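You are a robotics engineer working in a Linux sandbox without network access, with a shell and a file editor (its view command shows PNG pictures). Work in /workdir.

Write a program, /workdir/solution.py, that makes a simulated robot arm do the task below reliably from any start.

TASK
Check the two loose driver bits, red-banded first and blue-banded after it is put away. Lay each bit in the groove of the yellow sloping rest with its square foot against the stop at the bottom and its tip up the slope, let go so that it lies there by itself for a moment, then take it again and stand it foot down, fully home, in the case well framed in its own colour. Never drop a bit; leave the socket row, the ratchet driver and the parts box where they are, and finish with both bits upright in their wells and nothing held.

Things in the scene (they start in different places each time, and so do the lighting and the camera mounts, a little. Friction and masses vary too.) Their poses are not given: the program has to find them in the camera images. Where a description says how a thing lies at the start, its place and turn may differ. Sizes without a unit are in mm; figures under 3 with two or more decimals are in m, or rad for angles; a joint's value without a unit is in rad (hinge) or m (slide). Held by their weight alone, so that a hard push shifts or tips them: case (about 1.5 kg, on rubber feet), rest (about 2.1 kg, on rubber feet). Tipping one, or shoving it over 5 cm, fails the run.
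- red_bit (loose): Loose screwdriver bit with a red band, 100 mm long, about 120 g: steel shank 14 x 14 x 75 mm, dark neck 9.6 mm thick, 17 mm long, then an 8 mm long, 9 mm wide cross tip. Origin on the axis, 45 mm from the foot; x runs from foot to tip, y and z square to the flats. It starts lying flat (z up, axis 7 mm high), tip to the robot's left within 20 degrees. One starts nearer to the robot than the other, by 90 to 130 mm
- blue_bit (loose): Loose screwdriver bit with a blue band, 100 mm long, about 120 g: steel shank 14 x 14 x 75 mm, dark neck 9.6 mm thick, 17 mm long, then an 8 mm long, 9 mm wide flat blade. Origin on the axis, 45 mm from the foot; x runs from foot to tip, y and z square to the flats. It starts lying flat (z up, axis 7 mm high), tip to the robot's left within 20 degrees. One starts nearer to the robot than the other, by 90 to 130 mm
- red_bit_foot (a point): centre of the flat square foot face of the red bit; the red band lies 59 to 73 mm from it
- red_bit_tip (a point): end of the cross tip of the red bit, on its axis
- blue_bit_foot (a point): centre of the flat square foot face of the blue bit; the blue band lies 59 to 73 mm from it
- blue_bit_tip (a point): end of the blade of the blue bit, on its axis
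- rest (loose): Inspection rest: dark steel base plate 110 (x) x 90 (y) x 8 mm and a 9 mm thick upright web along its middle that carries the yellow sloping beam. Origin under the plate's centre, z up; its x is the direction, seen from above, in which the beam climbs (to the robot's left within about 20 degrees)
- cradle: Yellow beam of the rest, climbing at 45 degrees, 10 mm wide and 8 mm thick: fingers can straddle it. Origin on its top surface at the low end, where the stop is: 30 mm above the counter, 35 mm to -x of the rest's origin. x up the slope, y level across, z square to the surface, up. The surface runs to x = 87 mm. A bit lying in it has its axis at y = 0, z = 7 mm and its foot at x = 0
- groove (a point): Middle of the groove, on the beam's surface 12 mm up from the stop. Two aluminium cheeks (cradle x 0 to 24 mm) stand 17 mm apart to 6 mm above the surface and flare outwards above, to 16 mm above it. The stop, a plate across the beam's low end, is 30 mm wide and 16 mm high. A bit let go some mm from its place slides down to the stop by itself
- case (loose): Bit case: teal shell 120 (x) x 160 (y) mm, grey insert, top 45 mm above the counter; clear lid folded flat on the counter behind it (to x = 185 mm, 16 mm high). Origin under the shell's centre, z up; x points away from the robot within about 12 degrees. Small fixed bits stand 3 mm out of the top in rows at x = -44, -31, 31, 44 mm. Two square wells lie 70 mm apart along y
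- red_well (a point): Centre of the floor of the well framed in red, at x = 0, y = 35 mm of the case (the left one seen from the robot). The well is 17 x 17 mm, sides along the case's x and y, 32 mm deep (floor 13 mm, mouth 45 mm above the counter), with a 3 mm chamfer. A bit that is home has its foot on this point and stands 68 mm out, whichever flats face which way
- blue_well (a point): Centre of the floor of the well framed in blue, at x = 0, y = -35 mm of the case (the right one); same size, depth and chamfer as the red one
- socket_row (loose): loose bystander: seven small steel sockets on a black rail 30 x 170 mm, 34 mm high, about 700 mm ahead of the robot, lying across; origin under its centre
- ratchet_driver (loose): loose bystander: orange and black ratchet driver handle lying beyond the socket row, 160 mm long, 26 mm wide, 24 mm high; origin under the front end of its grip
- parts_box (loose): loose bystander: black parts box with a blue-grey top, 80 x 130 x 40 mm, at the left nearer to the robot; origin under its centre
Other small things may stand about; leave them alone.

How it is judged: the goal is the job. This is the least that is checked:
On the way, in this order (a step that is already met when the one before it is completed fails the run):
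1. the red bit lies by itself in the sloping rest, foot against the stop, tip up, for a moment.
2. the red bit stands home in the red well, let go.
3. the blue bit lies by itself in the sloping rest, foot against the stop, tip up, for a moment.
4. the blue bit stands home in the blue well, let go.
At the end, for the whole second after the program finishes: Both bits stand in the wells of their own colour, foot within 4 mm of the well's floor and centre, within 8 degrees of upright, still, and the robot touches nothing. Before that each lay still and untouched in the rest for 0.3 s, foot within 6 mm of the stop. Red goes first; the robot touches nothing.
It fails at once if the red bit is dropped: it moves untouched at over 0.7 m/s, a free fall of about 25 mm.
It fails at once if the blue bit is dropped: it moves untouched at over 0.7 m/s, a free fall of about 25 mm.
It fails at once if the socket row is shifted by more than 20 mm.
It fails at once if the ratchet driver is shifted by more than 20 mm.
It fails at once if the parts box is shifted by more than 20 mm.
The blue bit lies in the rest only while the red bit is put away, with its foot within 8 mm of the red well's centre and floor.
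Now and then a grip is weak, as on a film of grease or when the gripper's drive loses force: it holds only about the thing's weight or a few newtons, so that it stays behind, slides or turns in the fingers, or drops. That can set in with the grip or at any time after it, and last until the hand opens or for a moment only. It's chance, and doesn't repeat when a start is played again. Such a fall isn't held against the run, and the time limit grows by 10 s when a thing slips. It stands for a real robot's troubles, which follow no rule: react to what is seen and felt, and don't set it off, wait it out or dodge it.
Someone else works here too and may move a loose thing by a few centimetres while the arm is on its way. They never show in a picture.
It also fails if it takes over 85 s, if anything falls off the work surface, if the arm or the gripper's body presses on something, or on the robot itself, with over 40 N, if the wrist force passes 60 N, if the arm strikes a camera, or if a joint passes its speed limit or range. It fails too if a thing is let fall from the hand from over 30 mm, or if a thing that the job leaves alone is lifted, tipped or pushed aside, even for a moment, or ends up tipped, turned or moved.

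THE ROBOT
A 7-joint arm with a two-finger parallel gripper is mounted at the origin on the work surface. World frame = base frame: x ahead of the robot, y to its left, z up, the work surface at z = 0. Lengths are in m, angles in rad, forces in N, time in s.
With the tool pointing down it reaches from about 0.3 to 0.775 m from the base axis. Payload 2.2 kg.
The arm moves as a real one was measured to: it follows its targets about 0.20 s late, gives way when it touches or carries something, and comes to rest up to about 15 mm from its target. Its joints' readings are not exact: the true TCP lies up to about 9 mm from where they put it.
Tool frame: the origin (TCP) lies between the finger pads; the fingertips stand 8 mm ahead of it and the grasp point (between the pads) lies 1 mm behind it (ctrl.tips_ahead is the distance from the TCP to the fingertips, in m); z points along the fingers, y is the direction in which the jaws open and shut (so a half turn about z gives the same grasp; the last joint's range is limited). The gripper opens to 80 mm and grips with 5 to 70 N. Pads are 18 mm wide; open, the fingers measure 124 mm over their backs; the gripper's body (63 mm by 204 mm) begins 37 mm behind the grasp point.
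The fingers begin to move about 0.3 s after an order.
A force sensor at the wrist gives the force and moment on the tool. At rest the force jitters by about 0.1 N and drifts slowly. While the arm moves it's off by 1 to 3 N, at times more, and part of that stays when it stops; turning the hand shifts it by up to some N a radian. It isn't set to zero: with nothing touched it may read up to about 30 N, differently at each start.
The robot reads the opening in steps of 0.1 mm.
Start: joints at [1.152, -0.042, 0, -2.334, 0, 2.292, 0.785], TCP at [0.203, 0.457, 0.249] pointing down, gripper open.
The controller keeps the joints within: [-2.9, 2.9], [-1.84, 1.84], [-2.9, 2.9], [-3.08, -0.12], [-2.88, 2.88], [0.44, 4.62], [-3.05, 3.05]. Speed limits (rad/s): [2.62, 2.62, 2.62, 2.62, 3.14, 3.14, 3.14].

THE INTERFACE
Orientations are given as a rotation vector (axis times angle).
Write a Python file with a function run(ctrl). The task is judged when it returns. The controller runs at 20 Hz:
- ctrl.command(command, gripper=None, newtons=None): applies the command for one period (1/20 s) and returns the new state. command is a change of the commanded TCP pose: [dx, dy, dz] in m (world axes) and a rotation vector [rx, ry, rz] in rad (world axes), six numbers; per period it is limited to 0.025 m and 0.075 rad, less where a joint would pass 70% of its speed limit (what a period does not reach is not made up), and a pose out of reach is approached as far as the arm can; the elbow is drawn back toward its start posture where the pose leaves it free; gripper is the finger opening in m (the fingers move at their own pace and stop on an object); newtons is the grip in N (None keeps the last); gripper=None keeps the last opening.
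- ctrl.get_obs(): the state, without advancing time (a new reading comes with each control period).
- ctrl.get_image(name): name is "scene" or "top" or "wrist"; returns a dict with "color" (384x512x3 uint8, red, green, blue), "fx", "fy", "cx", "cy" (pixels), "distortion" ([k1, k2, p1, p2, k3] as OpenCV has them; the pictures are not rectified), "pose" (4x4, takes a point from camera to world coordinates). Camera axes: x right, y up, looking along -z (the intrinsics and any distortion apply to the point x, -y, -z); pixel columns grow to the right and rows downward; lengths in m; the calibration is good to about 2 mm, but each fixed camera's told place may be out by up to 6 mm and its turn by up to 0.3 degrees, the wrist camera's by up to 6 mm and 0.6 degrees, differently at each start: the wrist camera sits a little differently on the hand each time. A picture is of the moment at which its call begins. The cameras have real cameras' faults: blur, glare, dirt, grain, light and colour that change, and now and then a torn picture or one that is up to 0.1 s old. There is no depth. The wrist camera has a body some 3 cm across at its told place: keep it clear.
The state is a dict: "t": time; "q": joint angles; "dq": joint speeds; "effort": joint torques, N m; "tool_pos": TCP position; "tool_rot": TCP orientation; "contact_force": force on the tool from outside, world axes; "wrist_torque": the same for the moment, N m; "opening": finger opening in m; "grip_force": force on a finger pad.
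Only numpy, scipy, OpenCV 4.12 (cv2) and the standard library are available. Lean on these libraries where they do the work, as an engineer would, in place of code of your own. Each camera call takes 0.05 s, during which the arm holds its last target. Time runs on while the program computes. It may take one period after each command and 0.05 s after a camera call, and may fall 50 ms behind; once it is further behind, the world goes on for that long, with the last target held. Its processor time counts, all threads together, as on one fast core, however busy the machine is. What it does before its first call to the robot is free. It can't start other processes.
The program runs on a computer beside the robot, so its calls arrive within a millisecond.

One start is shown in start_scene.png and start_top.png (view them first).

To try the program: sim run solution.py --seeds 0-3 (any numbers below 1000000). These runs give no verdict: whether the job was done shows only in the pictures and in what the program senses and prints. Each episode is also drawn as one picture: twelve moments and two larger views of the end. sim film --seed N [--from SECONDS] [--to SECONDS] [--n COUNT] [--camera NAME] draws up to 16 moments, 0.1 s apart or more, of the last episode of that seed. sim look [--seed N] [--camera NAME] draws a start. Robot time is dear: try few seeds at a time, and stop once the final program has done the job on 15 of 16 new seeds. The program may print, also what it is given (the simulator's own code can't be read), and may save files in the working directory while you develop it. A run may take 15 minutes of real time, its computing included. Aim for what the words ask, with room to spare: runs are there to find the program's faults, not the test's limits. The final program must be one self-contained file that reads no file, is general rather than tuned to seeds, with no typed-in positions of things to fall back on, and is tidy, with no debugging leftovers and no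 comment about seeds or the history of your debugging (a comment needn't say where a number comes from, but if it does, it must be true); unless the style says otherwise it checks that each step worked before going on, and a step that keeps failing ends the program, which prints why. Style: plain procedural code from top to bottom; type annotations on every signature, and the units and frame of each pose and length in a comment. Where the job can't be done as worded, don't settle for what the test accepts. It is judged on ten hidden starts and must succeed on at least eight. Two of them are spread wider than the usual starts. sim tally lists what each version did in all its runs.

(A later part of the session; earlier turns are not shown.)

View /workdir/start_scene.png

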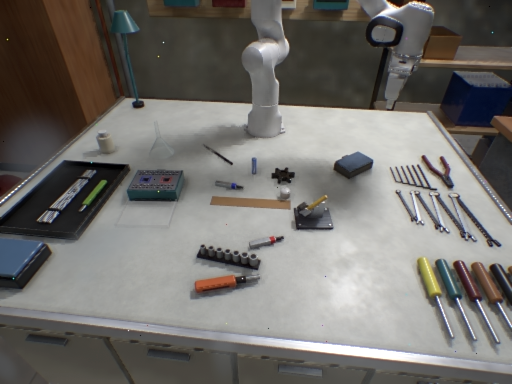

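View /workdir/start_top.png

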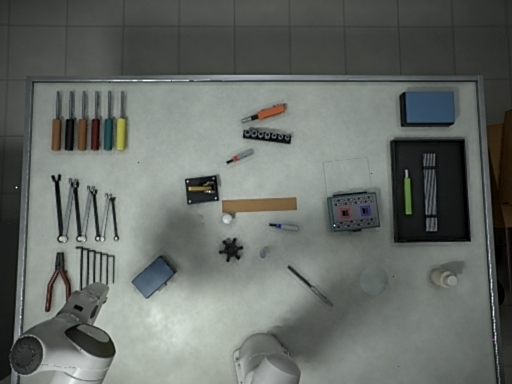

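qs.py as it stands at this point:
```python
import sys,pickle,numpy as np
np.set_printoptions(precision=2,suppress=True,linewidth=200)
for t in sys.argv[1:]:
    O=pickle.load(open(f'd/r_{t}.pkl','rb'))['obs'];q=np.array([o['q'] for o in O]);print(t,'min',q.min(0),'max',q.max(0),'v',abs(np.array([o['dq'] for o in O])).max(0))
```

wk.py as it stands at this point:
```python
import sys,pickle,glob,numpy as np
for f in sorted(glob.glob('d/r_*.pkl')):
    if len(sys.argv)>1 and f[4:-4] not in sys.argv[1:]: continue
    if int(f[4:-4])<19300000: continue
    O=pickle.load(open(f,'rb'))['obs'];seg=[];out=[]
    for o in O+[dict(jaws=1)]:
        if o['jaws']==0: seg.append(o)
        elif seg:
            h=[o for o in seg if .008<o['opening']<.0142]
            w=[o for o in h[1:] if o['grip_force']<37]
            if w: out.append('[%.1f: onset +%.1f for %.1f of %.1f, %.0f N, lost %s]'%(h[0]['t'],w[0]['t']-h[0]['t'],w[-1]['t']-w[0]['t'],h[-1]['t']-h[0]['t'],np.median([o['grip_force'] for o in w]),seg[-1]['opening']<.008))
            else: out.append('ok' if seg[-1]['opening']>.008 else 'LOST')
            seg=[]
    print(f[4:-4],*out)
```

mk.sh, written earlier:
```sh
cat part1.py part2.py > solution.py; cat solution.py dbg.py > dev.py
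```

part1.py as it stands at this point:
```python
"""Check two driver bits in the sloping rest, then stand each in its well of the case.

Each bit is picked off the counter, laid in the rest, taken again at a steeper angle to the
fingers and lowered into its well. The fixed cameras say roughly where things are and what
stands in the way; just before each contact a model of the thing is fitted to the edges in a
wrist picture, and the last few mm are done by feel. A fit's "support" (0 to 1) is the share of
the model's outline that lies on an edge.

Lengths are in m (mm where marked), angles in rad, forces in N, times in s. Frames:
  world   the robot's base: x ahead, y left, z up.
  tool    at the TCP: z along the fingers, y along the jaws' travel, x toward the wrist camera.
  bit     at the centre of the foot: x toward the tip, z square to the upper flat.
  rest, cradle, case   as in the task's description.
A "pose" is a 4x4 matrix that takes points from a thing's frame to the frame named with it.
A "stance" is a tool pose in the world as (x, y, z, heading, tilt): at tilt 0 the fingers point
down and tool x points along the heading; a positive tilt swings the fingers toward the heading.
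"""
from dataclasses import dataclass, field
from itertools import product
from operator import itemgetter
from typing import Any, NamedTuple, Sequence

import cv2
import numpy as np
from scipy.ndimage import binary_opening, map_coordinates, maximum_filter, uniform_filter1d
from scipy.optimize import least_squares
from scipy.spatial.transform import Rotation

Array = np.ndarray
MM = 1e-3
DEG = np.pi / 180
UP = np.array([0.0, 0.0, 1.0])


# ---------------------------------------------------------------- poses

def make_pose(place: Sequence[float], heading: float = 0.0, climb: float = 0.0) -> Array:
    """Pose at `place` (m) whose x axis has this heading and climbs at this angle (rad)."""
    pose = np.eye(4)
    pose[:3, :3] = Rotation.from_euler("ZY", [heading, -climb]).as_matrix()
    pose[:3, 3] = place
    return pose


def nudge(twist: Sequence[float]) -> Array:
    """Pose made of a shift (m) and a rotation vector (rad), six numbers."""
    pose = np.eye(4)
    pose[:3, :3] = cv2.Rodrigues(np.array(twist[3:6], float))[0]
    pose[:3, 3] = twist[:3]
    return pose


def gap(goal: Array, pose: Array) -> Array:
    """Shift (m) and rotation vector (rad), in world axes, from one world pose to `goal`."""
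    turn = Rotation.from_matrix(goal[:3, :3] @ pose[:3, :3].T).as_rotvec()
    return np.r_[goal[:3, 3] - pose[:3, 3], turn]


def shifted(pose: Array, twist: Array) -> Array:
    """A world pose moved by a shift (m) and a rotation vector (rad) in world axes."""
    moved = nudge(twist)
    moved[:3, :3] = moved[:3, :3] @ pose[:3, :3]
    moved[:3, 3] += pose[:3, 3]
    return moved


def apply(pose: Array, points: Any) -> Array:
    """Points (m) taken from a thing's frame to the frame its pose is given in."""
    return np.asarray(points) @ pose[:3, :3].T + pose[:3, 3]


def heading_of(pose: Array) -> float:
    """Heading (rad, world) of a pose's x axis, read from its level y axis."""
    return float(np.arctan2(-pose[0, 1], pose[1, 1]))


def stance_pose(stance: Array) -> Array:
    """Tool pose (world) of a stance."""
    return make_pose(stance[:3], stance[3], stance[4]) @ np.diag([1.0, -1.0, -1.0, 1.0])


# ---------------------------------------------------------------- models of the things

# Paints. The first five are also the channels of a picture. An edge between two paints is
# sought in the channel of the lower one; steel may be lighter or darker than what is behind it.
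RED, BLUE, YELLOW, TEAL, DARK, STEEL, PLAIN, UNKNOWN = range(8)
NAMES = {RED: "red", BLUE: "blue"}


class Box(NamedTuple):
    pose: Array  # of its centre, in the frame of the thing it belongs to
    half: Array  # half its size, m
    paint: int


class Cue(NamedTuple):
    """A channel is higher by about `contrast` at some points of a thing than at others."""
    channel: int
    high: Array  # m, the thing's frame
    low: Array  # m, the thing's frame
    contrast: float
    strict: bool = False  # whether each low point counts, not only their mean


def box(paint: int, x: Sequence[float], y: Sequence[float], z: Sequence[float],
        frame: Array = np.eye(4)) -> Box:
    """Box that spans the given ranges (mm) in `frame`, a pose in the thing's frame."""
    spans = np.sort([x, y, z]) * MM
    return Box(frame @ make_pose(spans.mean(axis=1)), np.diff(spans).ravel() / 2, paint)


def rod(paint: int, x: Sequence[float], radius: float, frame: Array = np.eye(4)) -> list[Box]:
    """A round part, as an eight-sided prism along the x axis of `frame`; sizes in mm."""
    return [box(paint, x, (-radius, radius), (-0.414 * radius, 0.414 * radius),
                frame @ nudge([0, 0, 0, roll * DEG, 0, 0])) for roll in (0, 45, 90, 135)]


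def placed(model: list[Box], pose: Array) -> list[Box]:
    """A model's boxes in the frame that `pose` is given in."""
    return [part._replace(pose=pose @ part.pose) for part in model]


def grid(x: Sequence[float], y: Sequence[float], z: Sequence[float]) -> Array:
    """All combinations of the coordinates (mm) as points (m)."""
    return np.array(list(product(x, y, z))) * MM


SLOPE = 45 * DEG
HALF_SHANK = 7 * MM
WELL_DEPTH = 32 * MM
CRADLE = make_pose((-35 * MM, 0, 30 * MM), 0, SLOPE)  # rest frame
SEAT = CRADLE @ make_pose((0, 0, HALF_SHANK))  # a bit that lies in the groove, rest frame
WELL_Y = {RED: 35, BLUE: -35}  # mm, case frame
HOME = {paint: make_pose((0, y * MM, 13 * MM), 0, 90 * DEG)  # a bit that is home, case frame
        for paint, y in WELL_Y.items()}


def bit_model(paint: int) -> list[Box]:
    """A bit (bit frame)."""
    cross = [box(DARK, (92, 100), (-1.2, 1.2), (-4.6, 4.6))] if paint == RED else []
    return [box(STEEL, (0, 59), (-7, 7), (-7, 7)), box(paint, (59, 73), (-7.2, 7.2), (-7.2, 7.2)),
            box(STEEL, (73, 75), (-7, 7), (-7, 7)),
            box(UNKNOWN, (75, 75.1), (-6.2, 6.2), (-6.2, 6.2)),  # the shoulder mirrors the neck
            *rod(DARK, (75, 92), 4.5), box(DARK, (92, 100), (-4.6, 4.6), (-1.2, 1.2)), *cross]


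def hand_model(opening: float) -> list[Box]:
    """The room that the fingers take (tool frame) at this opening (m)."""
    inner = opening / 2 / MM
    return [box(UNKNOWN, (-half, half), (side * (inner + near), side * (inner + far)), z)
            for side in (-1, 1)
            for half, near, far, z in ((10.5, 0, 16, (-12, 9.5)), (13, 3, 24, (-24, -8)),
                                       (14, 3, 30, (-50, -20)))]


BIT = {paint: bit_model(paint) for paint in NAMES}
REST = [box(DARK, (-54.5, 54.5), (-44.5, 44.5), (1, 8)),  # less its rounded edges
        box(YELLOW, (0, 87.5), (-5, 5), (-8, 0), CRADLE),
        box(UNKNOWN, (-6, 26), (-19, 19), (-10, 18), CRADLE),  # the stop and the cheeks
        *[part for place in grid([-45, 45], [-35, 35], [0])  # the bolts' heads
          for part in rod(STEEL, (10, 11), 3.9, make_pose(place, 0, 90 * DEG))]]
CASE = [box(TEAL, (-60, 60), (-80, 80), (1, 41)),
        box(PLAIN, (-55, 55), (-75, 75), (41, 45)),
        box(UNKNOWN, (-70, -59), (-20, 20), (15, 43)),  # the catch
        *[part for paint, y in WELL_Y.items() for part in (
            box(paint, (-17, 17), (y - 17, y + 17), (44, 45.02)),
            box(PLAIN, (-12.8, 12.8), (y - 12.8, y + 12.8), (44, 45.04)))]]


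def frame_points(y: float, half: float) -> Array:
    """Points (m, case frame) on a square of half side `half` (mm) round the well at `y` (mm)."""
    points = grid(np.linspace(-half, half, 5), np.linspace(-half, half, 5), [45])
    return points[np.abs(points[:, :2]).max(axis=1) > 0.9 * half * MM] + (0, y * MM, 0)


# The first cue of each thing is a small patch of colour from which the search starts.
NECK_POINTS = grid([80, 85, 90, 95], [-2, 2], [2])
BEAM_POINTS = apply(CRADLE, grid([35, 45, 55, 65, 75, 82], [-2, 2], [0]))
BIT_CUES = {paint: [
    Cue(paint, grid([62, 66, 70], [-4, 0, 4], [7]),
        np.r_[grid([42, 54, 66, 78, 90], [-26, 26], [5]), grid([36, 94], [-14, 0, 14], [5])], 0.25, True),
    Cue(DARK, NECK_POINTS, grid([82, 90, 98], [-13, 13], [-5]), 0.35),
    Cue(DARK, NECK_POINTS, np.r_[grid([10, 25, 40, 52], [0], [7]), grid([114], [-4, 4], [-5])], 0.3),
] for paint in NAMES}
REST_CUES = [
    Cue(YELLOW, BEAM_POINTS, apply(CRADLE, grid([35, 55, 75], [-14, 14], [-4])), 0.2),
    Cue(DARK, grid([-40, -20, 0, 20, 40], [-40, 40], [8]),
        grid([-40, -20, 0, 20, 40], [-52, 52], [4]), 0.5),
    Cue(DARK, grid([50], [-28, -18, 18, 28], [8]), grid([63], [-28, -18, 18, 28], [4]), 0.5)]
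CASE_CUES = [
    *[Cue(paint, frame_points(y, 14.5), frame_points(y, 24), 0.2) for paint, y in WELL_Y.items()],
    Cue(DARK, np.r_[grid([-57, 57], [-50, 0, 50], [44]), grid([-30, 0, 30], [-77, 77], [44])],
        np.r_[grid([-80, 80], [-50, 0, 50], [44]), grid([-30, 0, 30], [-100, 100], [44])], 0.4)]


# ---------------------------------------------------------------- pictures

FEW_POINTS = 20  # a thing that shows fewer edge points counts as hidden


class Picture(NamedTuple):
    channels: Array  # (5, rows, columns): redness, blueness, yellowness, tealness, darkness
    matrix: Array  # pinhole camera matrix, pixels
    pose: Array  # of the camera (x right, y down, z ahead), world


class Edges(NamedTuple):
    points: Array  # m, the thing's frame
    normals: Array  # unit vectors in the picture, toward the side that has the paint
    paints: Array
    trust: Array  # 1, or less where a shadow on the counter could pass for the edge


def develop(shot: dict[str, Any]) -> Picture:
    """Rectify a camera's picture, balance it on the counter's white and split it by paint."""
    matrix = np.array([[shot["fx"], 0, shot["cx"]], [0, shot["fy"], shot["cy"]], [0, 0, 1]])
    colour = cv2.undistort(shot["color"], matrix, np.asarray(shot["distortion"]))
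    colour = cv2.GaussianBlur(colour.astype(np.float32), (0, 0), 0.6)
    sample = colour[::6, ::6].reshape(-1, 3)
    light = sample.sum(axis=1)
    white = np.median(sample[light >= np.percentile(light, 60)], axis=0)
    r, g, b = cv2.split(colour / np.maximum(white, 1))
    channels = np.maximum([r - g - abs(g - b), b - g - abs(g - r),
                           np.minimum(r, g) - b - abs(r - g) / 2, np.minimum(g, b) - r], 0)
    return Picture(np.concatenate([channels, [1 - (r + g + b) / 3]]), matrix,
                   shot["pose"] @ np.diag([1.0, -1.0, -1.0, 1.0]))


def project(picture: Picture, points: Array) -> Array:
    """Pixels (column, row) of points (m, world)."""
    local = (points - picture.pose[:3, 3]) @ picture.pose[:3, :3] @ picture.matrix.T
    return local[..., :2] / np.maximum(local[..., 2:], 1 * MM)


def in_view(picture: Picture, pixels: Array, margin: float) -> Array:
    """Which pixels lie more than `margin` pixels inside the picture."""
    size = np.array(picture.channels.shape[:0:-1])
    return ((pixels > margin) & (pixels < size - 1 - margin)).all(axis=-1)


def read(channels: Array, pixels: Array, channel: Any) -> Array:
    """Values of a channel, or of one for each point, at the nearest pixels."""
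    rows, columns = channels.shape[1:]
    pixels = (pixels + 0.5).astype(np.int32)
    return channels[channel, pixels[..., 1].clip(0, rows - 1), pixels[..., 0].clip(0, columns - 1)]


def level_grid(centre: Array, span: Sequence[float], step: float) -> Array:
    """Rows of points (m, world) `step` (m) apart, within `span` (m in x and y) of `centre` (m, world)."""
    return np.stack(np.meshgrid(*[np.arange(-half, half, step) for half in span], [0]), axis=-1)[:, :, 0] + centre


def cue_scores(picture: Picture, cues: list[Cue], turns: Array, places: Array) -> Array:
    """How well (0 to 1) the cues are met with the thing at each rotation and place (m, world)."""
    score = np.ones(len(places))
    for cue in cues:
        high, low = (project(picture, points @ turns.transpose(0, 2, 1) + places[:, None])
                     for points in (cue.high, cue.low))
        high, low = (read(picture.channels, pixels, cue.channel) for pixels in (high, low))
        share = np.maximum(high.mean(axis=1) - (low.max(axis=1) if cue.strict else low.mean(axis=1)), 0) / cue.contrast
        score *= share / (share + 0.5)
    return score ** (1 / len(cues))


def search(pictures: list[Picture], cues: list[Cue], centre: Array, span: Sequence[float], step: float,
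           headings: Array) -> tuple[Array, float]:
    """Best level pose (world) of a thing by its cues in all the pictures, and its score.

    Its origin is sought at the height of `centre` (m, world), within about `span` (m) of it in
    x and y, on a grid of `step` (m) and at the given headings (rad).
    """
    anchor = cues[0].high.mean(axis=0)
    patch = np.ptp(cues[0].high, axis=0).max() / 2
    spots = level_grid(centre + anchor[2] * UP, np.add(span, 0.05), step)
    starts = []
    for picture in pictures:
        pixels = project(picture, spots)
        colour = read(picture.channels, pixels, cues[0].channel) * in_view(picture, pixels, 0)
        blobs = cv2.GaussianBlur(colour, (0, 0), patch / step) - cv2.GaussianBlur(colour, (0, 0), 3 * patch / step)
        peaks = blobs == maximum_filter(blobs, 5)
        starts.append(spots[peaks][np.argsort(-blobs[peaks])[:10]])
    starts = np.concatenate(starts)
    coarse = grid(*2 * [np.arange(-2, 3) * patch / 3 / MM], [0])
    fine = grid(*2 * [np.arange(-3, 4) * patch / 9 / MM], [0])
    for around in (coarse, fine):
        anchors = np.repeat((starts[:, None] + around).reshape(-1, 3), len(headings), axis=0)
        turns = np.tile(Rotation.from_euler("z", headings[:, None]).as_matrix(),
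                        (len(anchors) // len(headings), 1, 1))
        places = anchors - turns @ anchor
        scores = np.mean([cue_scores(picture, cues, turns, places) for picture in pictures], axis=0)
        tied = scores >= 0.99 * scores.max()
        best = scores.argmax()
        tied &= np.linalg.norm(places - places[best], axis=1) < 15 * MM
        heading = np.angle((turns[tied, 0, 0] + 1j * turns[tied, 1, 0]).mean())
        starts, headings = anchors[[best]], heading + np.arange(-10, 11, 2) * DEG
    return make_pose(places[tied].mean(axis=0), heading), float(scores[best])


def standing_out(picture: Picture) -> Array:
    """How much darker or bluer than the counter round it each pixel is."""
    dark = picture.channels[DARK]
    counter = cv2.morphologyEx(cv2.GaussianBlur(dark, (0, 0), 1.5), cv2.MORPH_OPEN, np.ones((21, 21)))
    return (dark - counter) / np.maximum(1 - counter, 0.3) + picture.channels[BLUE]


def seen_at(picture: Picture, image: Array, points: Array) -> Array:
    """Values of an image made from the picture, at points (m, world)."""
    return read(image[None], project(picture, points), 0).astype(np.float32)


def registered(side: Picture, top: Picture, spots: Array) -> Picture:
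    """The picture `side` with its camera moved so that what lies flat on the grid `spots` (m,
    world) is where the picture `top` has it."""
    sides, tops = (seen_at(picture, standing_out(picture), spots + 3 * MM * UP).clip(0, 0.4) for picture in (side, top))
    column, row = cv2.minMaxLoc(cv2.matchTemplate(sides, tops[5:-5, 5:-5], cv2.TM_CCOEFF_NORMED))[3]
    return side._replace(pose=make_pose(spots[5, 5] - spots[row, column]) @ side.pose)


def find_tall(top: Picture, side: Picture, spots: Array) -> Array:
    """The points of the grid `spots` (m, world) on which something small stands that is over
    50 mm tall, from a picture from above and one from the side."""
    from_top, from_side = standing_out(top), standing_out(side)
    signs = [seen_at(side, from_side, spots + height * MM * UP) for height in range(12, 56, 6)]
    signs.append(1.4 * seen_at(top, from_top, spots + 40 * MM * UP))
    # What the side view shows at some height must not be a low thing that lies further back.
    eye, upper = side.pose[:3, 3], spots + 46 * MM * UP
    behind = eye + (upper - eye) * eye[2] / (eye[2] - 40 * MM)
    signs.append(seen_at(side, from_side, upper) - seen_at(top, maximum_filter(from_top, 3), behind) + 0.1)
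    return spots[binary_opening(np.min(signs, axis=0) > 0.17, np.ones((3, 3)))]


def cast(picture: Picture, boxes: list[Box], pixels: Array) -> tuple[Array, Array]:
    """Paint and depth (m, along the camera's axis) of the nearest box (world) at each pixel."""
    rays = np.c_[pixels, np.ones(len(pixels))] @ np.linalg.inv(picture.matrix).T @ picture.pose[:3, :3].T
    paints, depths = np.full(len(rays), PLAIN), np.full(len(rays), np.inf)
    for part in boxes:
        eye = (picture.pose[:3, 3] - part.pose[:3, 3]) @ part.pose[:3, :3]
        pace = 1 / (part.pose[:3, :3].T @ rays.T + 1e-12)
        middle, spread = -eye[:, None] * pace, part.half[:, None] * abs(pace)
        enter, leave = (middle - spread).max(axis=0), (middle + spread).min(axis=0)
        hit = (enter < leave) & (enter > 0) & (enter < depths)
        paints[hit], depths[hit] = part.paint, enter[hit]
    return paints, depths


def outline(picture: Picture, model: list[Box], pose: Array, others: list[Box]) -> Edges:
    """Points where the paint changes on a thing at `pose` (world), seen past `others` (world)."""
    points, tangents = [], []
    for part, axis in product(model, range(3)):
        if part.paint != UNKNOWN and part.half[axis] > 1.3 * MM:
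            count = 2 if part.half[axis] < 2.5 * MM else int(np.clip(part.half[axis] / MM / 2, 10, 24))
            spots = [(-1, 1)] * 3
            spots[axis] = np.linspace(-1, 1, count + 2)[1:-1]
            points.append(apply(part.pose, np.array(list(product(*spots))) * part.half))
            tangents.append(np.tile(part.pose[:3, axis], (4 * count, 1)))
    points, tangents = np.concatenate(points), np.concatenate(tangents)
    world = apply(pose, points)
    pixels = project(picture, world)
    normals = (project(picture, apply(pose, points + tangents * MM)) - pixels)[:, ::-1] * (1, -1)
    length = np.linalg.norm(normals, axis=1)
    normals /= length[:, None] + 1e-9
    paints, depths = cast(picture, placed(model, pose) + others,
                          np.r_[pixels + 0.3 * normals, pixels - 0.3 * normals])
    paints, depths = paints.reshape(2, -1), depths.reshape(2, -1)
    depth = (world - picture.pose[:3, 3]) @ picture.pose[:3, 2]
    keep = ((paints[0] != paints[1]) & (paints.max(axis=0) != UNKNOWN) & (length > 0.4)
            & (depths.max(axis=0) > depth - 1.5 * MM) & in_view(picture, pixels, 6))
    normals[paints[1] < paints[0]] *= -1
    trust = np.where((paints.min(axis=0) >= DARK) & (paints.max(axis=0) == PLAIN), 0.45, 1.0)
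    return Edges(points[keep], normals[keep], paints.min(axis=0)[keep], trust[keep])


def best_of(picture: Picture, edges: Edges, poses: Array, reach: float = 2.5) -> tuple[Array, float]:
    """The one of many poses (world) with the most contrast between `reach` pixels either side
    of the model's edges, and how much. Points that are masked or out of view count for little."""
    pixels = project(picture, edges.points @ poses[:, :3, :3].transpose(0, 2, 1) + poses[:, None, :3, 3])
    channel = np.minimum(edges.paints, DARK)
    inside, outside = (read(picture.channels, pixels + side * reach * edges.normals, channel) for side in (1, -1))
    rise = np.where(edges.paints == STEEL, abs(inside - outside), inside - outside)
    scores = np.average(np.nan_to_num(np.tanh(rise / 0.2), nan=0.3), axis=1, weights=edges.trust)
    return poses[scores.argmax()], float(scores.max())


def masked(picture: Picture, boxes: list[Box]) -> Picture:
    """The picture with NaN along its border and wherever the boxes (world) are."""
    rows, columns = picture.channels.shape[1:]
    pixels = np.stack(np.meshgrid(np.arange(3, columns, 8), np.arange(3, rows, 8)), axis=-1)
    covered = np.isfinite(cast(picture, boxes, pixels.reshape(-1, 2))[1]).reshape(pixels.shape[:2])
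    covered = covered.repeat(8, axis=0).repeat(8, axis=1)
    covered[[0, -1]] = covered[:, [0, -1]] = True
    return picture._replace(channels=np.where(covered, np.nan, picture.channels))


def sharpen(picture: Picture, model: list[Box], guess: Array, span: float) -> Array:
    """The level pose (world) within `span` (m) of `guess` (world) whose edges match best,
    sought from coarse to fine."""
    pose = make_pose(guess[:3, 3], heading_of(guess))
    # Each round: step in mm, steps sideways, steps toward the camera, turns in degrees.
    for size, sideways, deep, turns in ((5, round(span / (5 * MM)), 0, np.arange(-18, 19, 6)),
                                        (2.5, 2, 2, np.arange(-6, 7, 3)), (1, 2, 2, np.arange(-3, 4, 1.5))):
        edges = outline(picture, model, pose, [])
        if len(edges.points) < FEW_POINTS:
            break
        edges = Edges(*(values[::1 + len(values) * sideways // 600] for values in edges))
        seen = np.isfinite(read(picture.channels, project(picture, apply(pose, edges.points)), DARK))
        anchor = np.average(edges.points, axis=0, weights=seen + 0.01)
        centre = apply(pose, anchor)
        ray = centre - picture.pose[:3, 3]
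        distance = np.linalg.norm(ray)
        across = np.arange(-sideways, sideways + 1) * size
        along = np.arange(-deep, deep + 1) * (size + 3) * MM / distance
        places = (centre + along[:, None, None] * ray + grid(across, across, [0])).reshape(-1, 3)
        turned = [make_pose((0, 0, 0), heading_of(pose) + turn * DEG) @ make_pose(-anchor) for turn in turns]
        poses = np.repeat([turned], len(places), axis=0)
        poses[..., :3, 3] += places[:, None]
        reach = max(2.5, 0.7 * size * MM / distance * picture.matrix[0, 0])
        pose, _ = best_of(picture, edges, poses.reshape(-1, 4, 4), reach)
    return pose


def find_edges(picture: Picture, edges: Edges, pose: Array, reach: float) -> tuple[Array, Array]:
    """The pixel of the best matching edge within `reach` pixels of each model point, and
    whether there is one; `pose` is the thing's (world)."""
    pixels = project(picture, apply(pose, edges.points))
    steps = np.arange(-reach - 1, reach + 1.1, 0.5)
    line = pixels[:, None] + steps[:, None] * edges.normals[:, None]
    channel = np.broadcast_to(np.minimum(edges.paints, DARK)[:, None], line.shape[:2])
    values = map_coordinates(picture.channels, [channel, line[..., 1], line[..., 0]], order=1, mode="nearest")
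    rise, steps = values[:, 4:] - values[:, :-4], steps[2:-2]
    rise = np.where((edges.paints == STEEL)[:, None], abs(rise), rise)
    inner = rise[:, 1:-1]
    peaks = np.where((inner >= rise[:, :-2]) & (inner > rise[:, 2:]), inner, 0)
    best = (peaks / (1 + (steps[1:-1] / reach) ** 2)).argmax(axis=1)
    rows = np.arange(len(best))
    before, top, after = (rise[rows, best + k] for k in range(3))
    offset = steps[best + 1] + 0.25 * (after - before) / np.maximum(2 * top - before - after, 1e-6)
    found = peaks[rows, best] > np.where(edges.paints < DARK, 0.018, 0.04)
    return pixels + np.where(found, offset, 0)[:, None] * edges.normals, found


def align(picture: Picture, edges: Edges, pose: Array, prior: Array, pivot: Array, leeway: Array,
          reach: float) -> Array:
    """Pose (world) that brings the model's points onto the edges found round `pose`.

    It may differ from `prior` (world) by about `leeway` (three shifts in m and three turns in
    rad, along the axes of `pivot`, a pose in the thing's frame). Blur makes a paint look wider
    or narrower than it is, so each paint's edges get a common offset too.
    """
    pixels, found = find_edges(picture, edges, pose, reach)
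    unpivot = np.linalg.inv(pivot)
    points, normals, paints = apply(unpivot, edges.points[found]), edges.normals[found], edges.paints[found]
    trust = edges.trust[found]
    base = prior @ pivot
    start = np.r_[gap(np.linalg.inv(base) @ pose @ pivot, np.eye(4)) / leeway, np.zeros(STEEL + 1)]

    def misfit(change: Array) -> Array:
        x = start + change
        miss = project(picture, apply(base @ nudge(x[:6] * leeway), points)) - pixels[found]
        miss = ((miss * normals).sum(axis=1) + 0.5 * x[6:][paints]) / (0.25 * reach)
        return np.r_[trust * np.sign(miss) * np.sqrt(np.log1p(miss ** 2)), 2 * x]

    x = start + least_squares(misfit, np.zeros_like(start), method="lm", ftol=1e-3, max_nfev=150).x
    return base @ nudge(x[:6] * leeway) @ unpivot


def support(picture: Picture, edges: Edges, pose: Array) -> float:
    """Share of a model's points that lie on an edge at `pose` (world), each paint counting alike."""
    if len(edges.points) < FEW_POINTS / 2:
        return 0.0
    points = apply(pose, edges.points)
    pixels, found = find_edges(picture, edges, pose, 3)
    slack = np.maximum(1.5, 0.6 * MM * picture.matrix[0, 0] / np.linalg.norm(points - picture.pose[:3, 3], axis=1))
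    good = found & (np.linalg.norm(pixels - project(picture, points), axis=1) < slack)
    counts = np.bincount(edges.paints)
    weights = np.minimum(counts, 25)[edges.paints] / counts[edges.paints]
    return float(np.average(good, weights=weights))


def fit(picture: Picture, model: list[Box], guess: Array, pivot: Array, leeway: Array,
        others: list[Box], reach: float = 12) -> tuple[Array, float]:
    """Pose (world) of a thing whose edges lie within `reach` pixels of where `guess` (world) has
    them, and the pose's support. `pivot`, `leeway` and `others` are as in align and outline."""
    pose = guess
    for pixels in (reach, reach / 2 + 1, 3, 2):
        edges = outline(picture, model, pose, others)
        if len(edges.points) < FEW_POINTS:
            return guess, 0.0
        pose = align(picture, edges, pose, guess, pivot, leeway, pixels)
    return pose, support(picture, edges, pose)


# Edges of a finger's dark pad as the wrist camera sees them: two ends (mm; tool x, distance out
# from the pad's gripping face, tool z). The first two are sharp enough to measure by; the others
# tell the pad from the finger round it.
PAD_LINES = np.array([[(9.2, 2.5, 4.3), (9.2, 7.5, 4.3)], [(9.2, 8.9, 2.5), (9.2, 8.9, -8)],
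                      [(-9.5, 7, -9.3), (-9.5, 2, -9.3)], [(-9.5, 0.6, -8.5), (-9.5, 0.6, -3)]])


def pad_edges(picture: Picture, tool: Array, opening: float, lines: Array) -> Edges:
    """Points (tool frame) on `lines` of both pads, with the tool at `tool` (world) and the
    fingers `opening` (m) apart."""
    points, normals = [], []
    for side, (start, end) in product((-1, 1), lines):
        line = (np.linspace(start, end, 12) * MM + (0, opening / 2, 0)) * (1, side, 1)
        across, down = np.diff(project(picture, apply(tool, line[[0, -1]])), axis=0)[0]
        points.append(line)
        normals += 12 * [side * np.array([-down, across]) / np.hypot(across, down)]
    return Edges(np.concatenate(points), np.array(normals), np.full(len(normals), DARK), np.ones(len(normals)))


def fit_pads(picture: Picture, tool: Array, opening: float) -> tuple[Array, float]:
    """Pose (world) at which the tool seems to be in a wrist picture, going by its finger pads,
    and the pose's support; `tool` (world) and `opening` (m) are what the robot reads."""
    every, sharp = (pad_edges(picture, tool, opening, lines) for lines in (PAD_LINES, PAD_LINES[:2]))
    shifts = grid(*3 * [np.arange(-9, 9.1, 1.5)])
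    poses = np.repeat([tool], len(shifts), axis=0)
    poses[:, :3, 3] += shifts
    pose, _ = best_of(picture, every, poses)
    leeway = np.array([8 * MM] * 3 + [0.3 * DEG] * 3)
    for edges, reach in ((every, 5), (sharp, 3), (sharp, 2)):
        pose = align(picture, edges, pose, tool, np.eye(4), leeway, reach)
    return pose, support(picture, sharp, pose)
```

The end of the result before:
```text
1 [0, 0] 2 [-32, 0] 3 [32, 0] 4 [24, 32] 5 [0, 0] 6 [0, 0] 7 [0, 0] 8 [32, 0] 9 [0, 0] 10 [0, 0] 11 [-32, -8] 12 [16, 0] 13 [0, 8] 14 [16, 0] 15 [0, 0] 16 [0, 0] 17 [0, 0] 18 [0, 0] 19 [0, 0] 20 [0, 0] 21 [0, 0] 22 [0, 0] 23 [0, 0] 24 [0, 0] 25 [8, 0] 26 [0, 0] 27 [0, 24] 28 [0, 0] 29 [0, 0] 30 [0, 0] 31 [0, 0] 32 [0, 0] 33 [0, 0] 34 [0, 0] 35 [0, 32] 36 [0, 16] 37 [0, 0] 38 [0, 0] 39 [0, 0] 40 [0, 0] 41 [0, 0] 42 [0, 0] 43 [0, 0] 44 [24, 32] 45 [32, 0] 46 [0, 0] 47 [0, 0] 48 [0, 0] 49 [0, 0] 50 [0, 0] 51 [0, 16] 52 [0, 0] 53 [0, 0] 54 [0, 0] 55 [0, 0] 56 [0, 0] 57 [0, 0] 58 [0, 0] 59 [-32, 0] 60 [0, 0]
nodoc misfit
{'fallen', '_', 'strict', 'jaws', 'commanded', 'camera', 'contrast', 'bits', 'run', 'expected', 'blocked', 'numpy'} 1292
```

```bash
cd /workdir && python3 - <<'E'
s=open('part1.py').read()
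s=s.replace('''    def misfit(change: Array) -> Array:
''','''    def misfit(change: Array) -> Array:
        """Robust distances of the points from their edges, then the pull toward the prior."""
''')
open('part1.py','w').write(s)
E
sh mk.sh; sim run dev.py --seeds 108,111,104,105 | cut -c1-500; T=$(ls -t d/r_*.pkl | sed 's/[^0-9]//g' | head -4); python3 qs.py $T; python3 wk.py $T; for t in $T; do echo $t; grep -h "grasp\|feel\|grip F" d/r_$t.txt | cut -c1-120; done
```

```text
seed 108: ran (55.08 s, 2.62 s of it while the program computed)
  peaks (forces smoothed over 0.04 s; joint_speed as a share of its limit): {'wrist_N': 11.61, 'joint_speed': 0.56}; upsets: ['red_bit was moved 27 mm at 1.6 s']
  printed:
    Both bits have been checked and stand in their wells.
    LOG 22780582 cam [ 85.2 -15.5 -87.7] mingrip 11.784654557704926 
seed 111: ran (53.24 s, 3.09 s of it while the program computed)
  peaks (forces smoothed over 0.04 s; joint_speed as a share of its limit): {'wrist_N': 8.49, 'joint_speed': 0.57}
  printed:
    Both bits have been checked and stand in their wells.
    LOG 22778214 cam [ 82.4 -17.3 -84. ] mingrip 39.583513140678406 
seed 104: ran (53.53 s, 2.77 s of it while the program computed)
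  peaks (forces smoothed over 0.04 s; joint_speed as a share of its limit): {'wrist_N': 10.62, 'joint_speed': 0.49}
  printed:
    Both bits have been checked and stand in their wells.
    LOG 22776693 cam [ 83.6 -14.2 -83.6] mingrip 10.431247651576996 
seed 105: ran (50.83 s, 2.23 s of it while the program computed)
  peaks (forces smoothed over 0.04 s; joint_speed as a share of its limit): {'wrist_N': 9.69, 'joint_speed': 0.53}; upsets: ['red_bit was moved 29 mm at 2.1 s']
  printed:
    Both bits have been checked and stand in their wells.
    LOG 22773789 cam [ 79.7 -21.1 -84.6] mingrip 11.39235109090805 
seed 104 drawn, picture: /workdir/pics/film_99_104.png
seed 105 drawn, picture: /workdir/pics/film_99_105.png
seed 108 drawn, picture: /workdir/pics/film_99_108.png
seed 111 drawn, picture: /workdir/pics/film_99_111.png
4 run
22780582 min [-0.9  -0.27 -0.33 -2.77 -0.27  1.6  -1.66] max [ 1.15  1.11  0.27 -1.06  1.16  2.9   0.79] v [0.9  1.01 0.58 1.46 1.58 1.26 1.48]
22778214 min [-0.78 -0.18 -0.44 -2.62 -0.39  1.64 -1.82] max [ 1.15  1.05  0.36 -1.04  0.66  2.68  0.79] v [0.91 1.08 0.59 1.4  1.28 1.27 1.77]
22776693 min [-1.07 -0.2  -0.48 -2.68 -0.46  1.81 -1.89] max [ 1.15  0.68  0.43 -1.83  1.1   2.91  0.79] v [0.87 0.89 0.59 0.8  1.53 1.11 1.53]
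22773789 min [-0.84 -0.21 -0.44 -2.72 -0.52  1.87 -1.82] max [ 1.15  0.72  0.24 -1.91  1.12  2.79  0.79] v [0.9  0.87 0.57 0.71 1.67 1.11 1.66]
22773789 ok [18.0: onset +1.6 for 0.1 of 6.0, 13 N, lost False] ok ok
22776693 ok ok [32.6: onset +0.9 for 0.1 of 6.0, 14 N, lost False] ok
22778214 ok ok ok ok
22780582 ok [17.1: onset +0.2 for 0.2 of 7.4, 17 N, lost False] ok [42.4: onset +5.1 for 0.1 of 9.2, 17 N, lost False]
22780582
  3.2   grasp along 45 tilt 0 turn -0 well turn 90
  5.2   feel True went 5.5 of 18.0 aside [-0.6  0.4  0. ] dF [-8.1 -1.  12.8] max 15.2 z 12.6
 11.6   feel True went 16.0 of 24.0 aside [-0.5 -0.5 -0.5] dF [-1.1 -2.9  4.5] max 5.5 z 75.2
 12.6   feel True went 10.6 of 18.0 aside [-1.2  0.   0.1] dF [-0.3  2.3  2.2] max 3.2 z 70.1
 24.5   feel True went 42.5 of 49.0 aside [1.8 1.4 0. ] dF [-2.3 -1.7  8.5] max 8.9 z 83.4
 28.6   grasp along 45 tilt -5 turn 0 well turn 90
 30.5   feel True went 6.3 of 18.0 aside [-0.4 -0.2  0. ] dF [-8.7 -0.  16.1] max 18.3 z 12.0
 36.9   feel True went 17.2 of 24.0 aside [-0.2 -0.4 -0.4] dF [-1.6 -2.8  3.3] max 4.6 z 77.2
 38.0   feel True went 11.8 of 18.0 aside [-0.9 -0.1  0.2] dF [-0.2  1.6  3. ] max 3.4 z 71.5
 48.5   feel True went 5.5 of 49.0 aside [0.7 0.7 0. ] dF [-2.6 -1.4 12.4] max 12.7 z 117.3
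 51.6   feel True went 36.5 of 49.0 aside [-0.4  0.9  0. ] dF [-3.  -1.2  7.4] max 8.0 z 85.9
22778214
  3.6   grasp along 40 tilt -20 turn -32 well turn 90
  6.1   feel True went 7.1 of 18.0 aside [0.4 0.7 0. ] dF [-2.1 -0.9  6.3] max 6.7 z 12.7
 12.0   feel True went 14.3 of 24.0 aside [1.  0.4 0.3] dF [ 0.  -2.2  3.6] max 4.2 z 79.3
 13.0   feel True went 12.3 of 18.0 aside [-0.9  0.2 -0.3] dF [-1.1  2.8  4.8] max 5.7 z 72.6
 24.4   feel True went 41.2 of 49.0 aside [0.4 1.7 0. ] dF [-2.8 -0.2  8. ] max 8.5 z 83.3
 28.8   grasp along 45 tilt -15 turn -8 well turn 90
 30.7   feel True went 6.8 of 18.0 aside [-0.6  0.2  0. ] dF [-5.   0.7  9.7] max 10.9 z 13.0
 37.4   feel True went 17.0 of 24.0 aside [-0.4 -0.6 -0.6] dF [-0.4 -3.4  3.3] max 4.8 z 77.6
 38.5   feel True went 11.9 of 18.0 aside [-1.3  0.1 -0.2] dF [-0.7  1.9  2.4] max 3.1 z 71.3
 50.1   feel True went 41.1 of 49.0 aside [0.2 1.4 0. ] dF [-1.6 -0.5  6.4] max 6.6 z 82.8
22776693
  3.3   grasp along 53 tilt 0 turn 32 well turn 90
  5.8   feel True went 5.4 of 18.0 aside [-0.  -0.1  0. ] dF [-4.9 -0.3  5.1] max 7.0 z 11.9
 12.5   feel True went 16.4 of 24.0 aside [ 1.4 -0.1  0.2] dF [-0.1 -1.8  4.1] max 4.5 z 79.5
 13.6   feel True went 10.5 of 18.0 aside [-0.9  0.8 -0.6] dF [-0.8  2.5  3.9] max 4.6 z 73.6
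 25.3   feel True went 42.3 of 49.0 aside [1.7 0.6 0. ] dF [-2.8 -2.6  6.4] max 7.4 z 84.8
 30.2   grasp along 45 tilt 0 turn 0 well turn 90
 32.1   feel True went 6.1 of 18.0 aside [-0.4  0.2  0. ] dF [-2.3  0.   6.8] max 7.2 z 12.5
 37.5   feel True went 10.4 of 24.0 aside [1.9 1.5 1.9] dF [-2.4 -1.4  5.5] max 6.2 z 80.9
 38.6   feel True went 9.8 of 18.0 aside [-0.9  0.1  0.1] dF [1.  2.5 3.7] max 4.6 z 74.9
 50.0   feel True went 41.9 of 49.0 aside [ 1.9 -1.7  0. ] dF [-2.4 -1.7  9.9] max 10.3 z 83.9
22773789
  4.8   grasp along 45 tilt 0 turn -0 well turn 90
  6.7   feel True went 6.6 of 18.0 aside [-0.7 -2.   0. ] dF [-8.6  0.7 18.1] max 20.0 z 13.1
 12.3   feel True went 14.8 of 24.0 aside [0.8 0.3 0.3] dF [-1.6 -2.5  5.6] max 6.3 z 75.9
 13.4   feel True went 10.7 of 18.0 aside [-1.5 -0.3  0.3] dF [-0.2  2.2  3.2] max 3.9 z 70.1
 24.0   feel True went 39.8 of 49.0 aside [ 1.4 -0.8  0. ] dF [-2.1 -0.6 15.5] max 15.7 z 87.0
 28.1   grasp along 45 tilt 0 turn 0 well turn 90
 30.1   feel True went 5.8 of 18.0 aside [-0.5  0.1  0. ] dF [-9.3  1.3 16. ] max 18.6 z 12.4
 35.6   feel True went 15.5 of 24.0 aside [1.5 0.9 0.8] dF [-0.9 -1.9  5.5] max 5.9 z 77.2
 36.6   feel True went 10.1 of 18.0 aside [-1.1 -0.8  0.9] dF [0.5 2.6 4.4] max 5.2 z 71.2
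 47.3   feel True went 41.2 of 49.0 aside [ 1.2 -0.8  0. ] dF [-4.  -1.3  6.8] max 8.0 z 82.7
```

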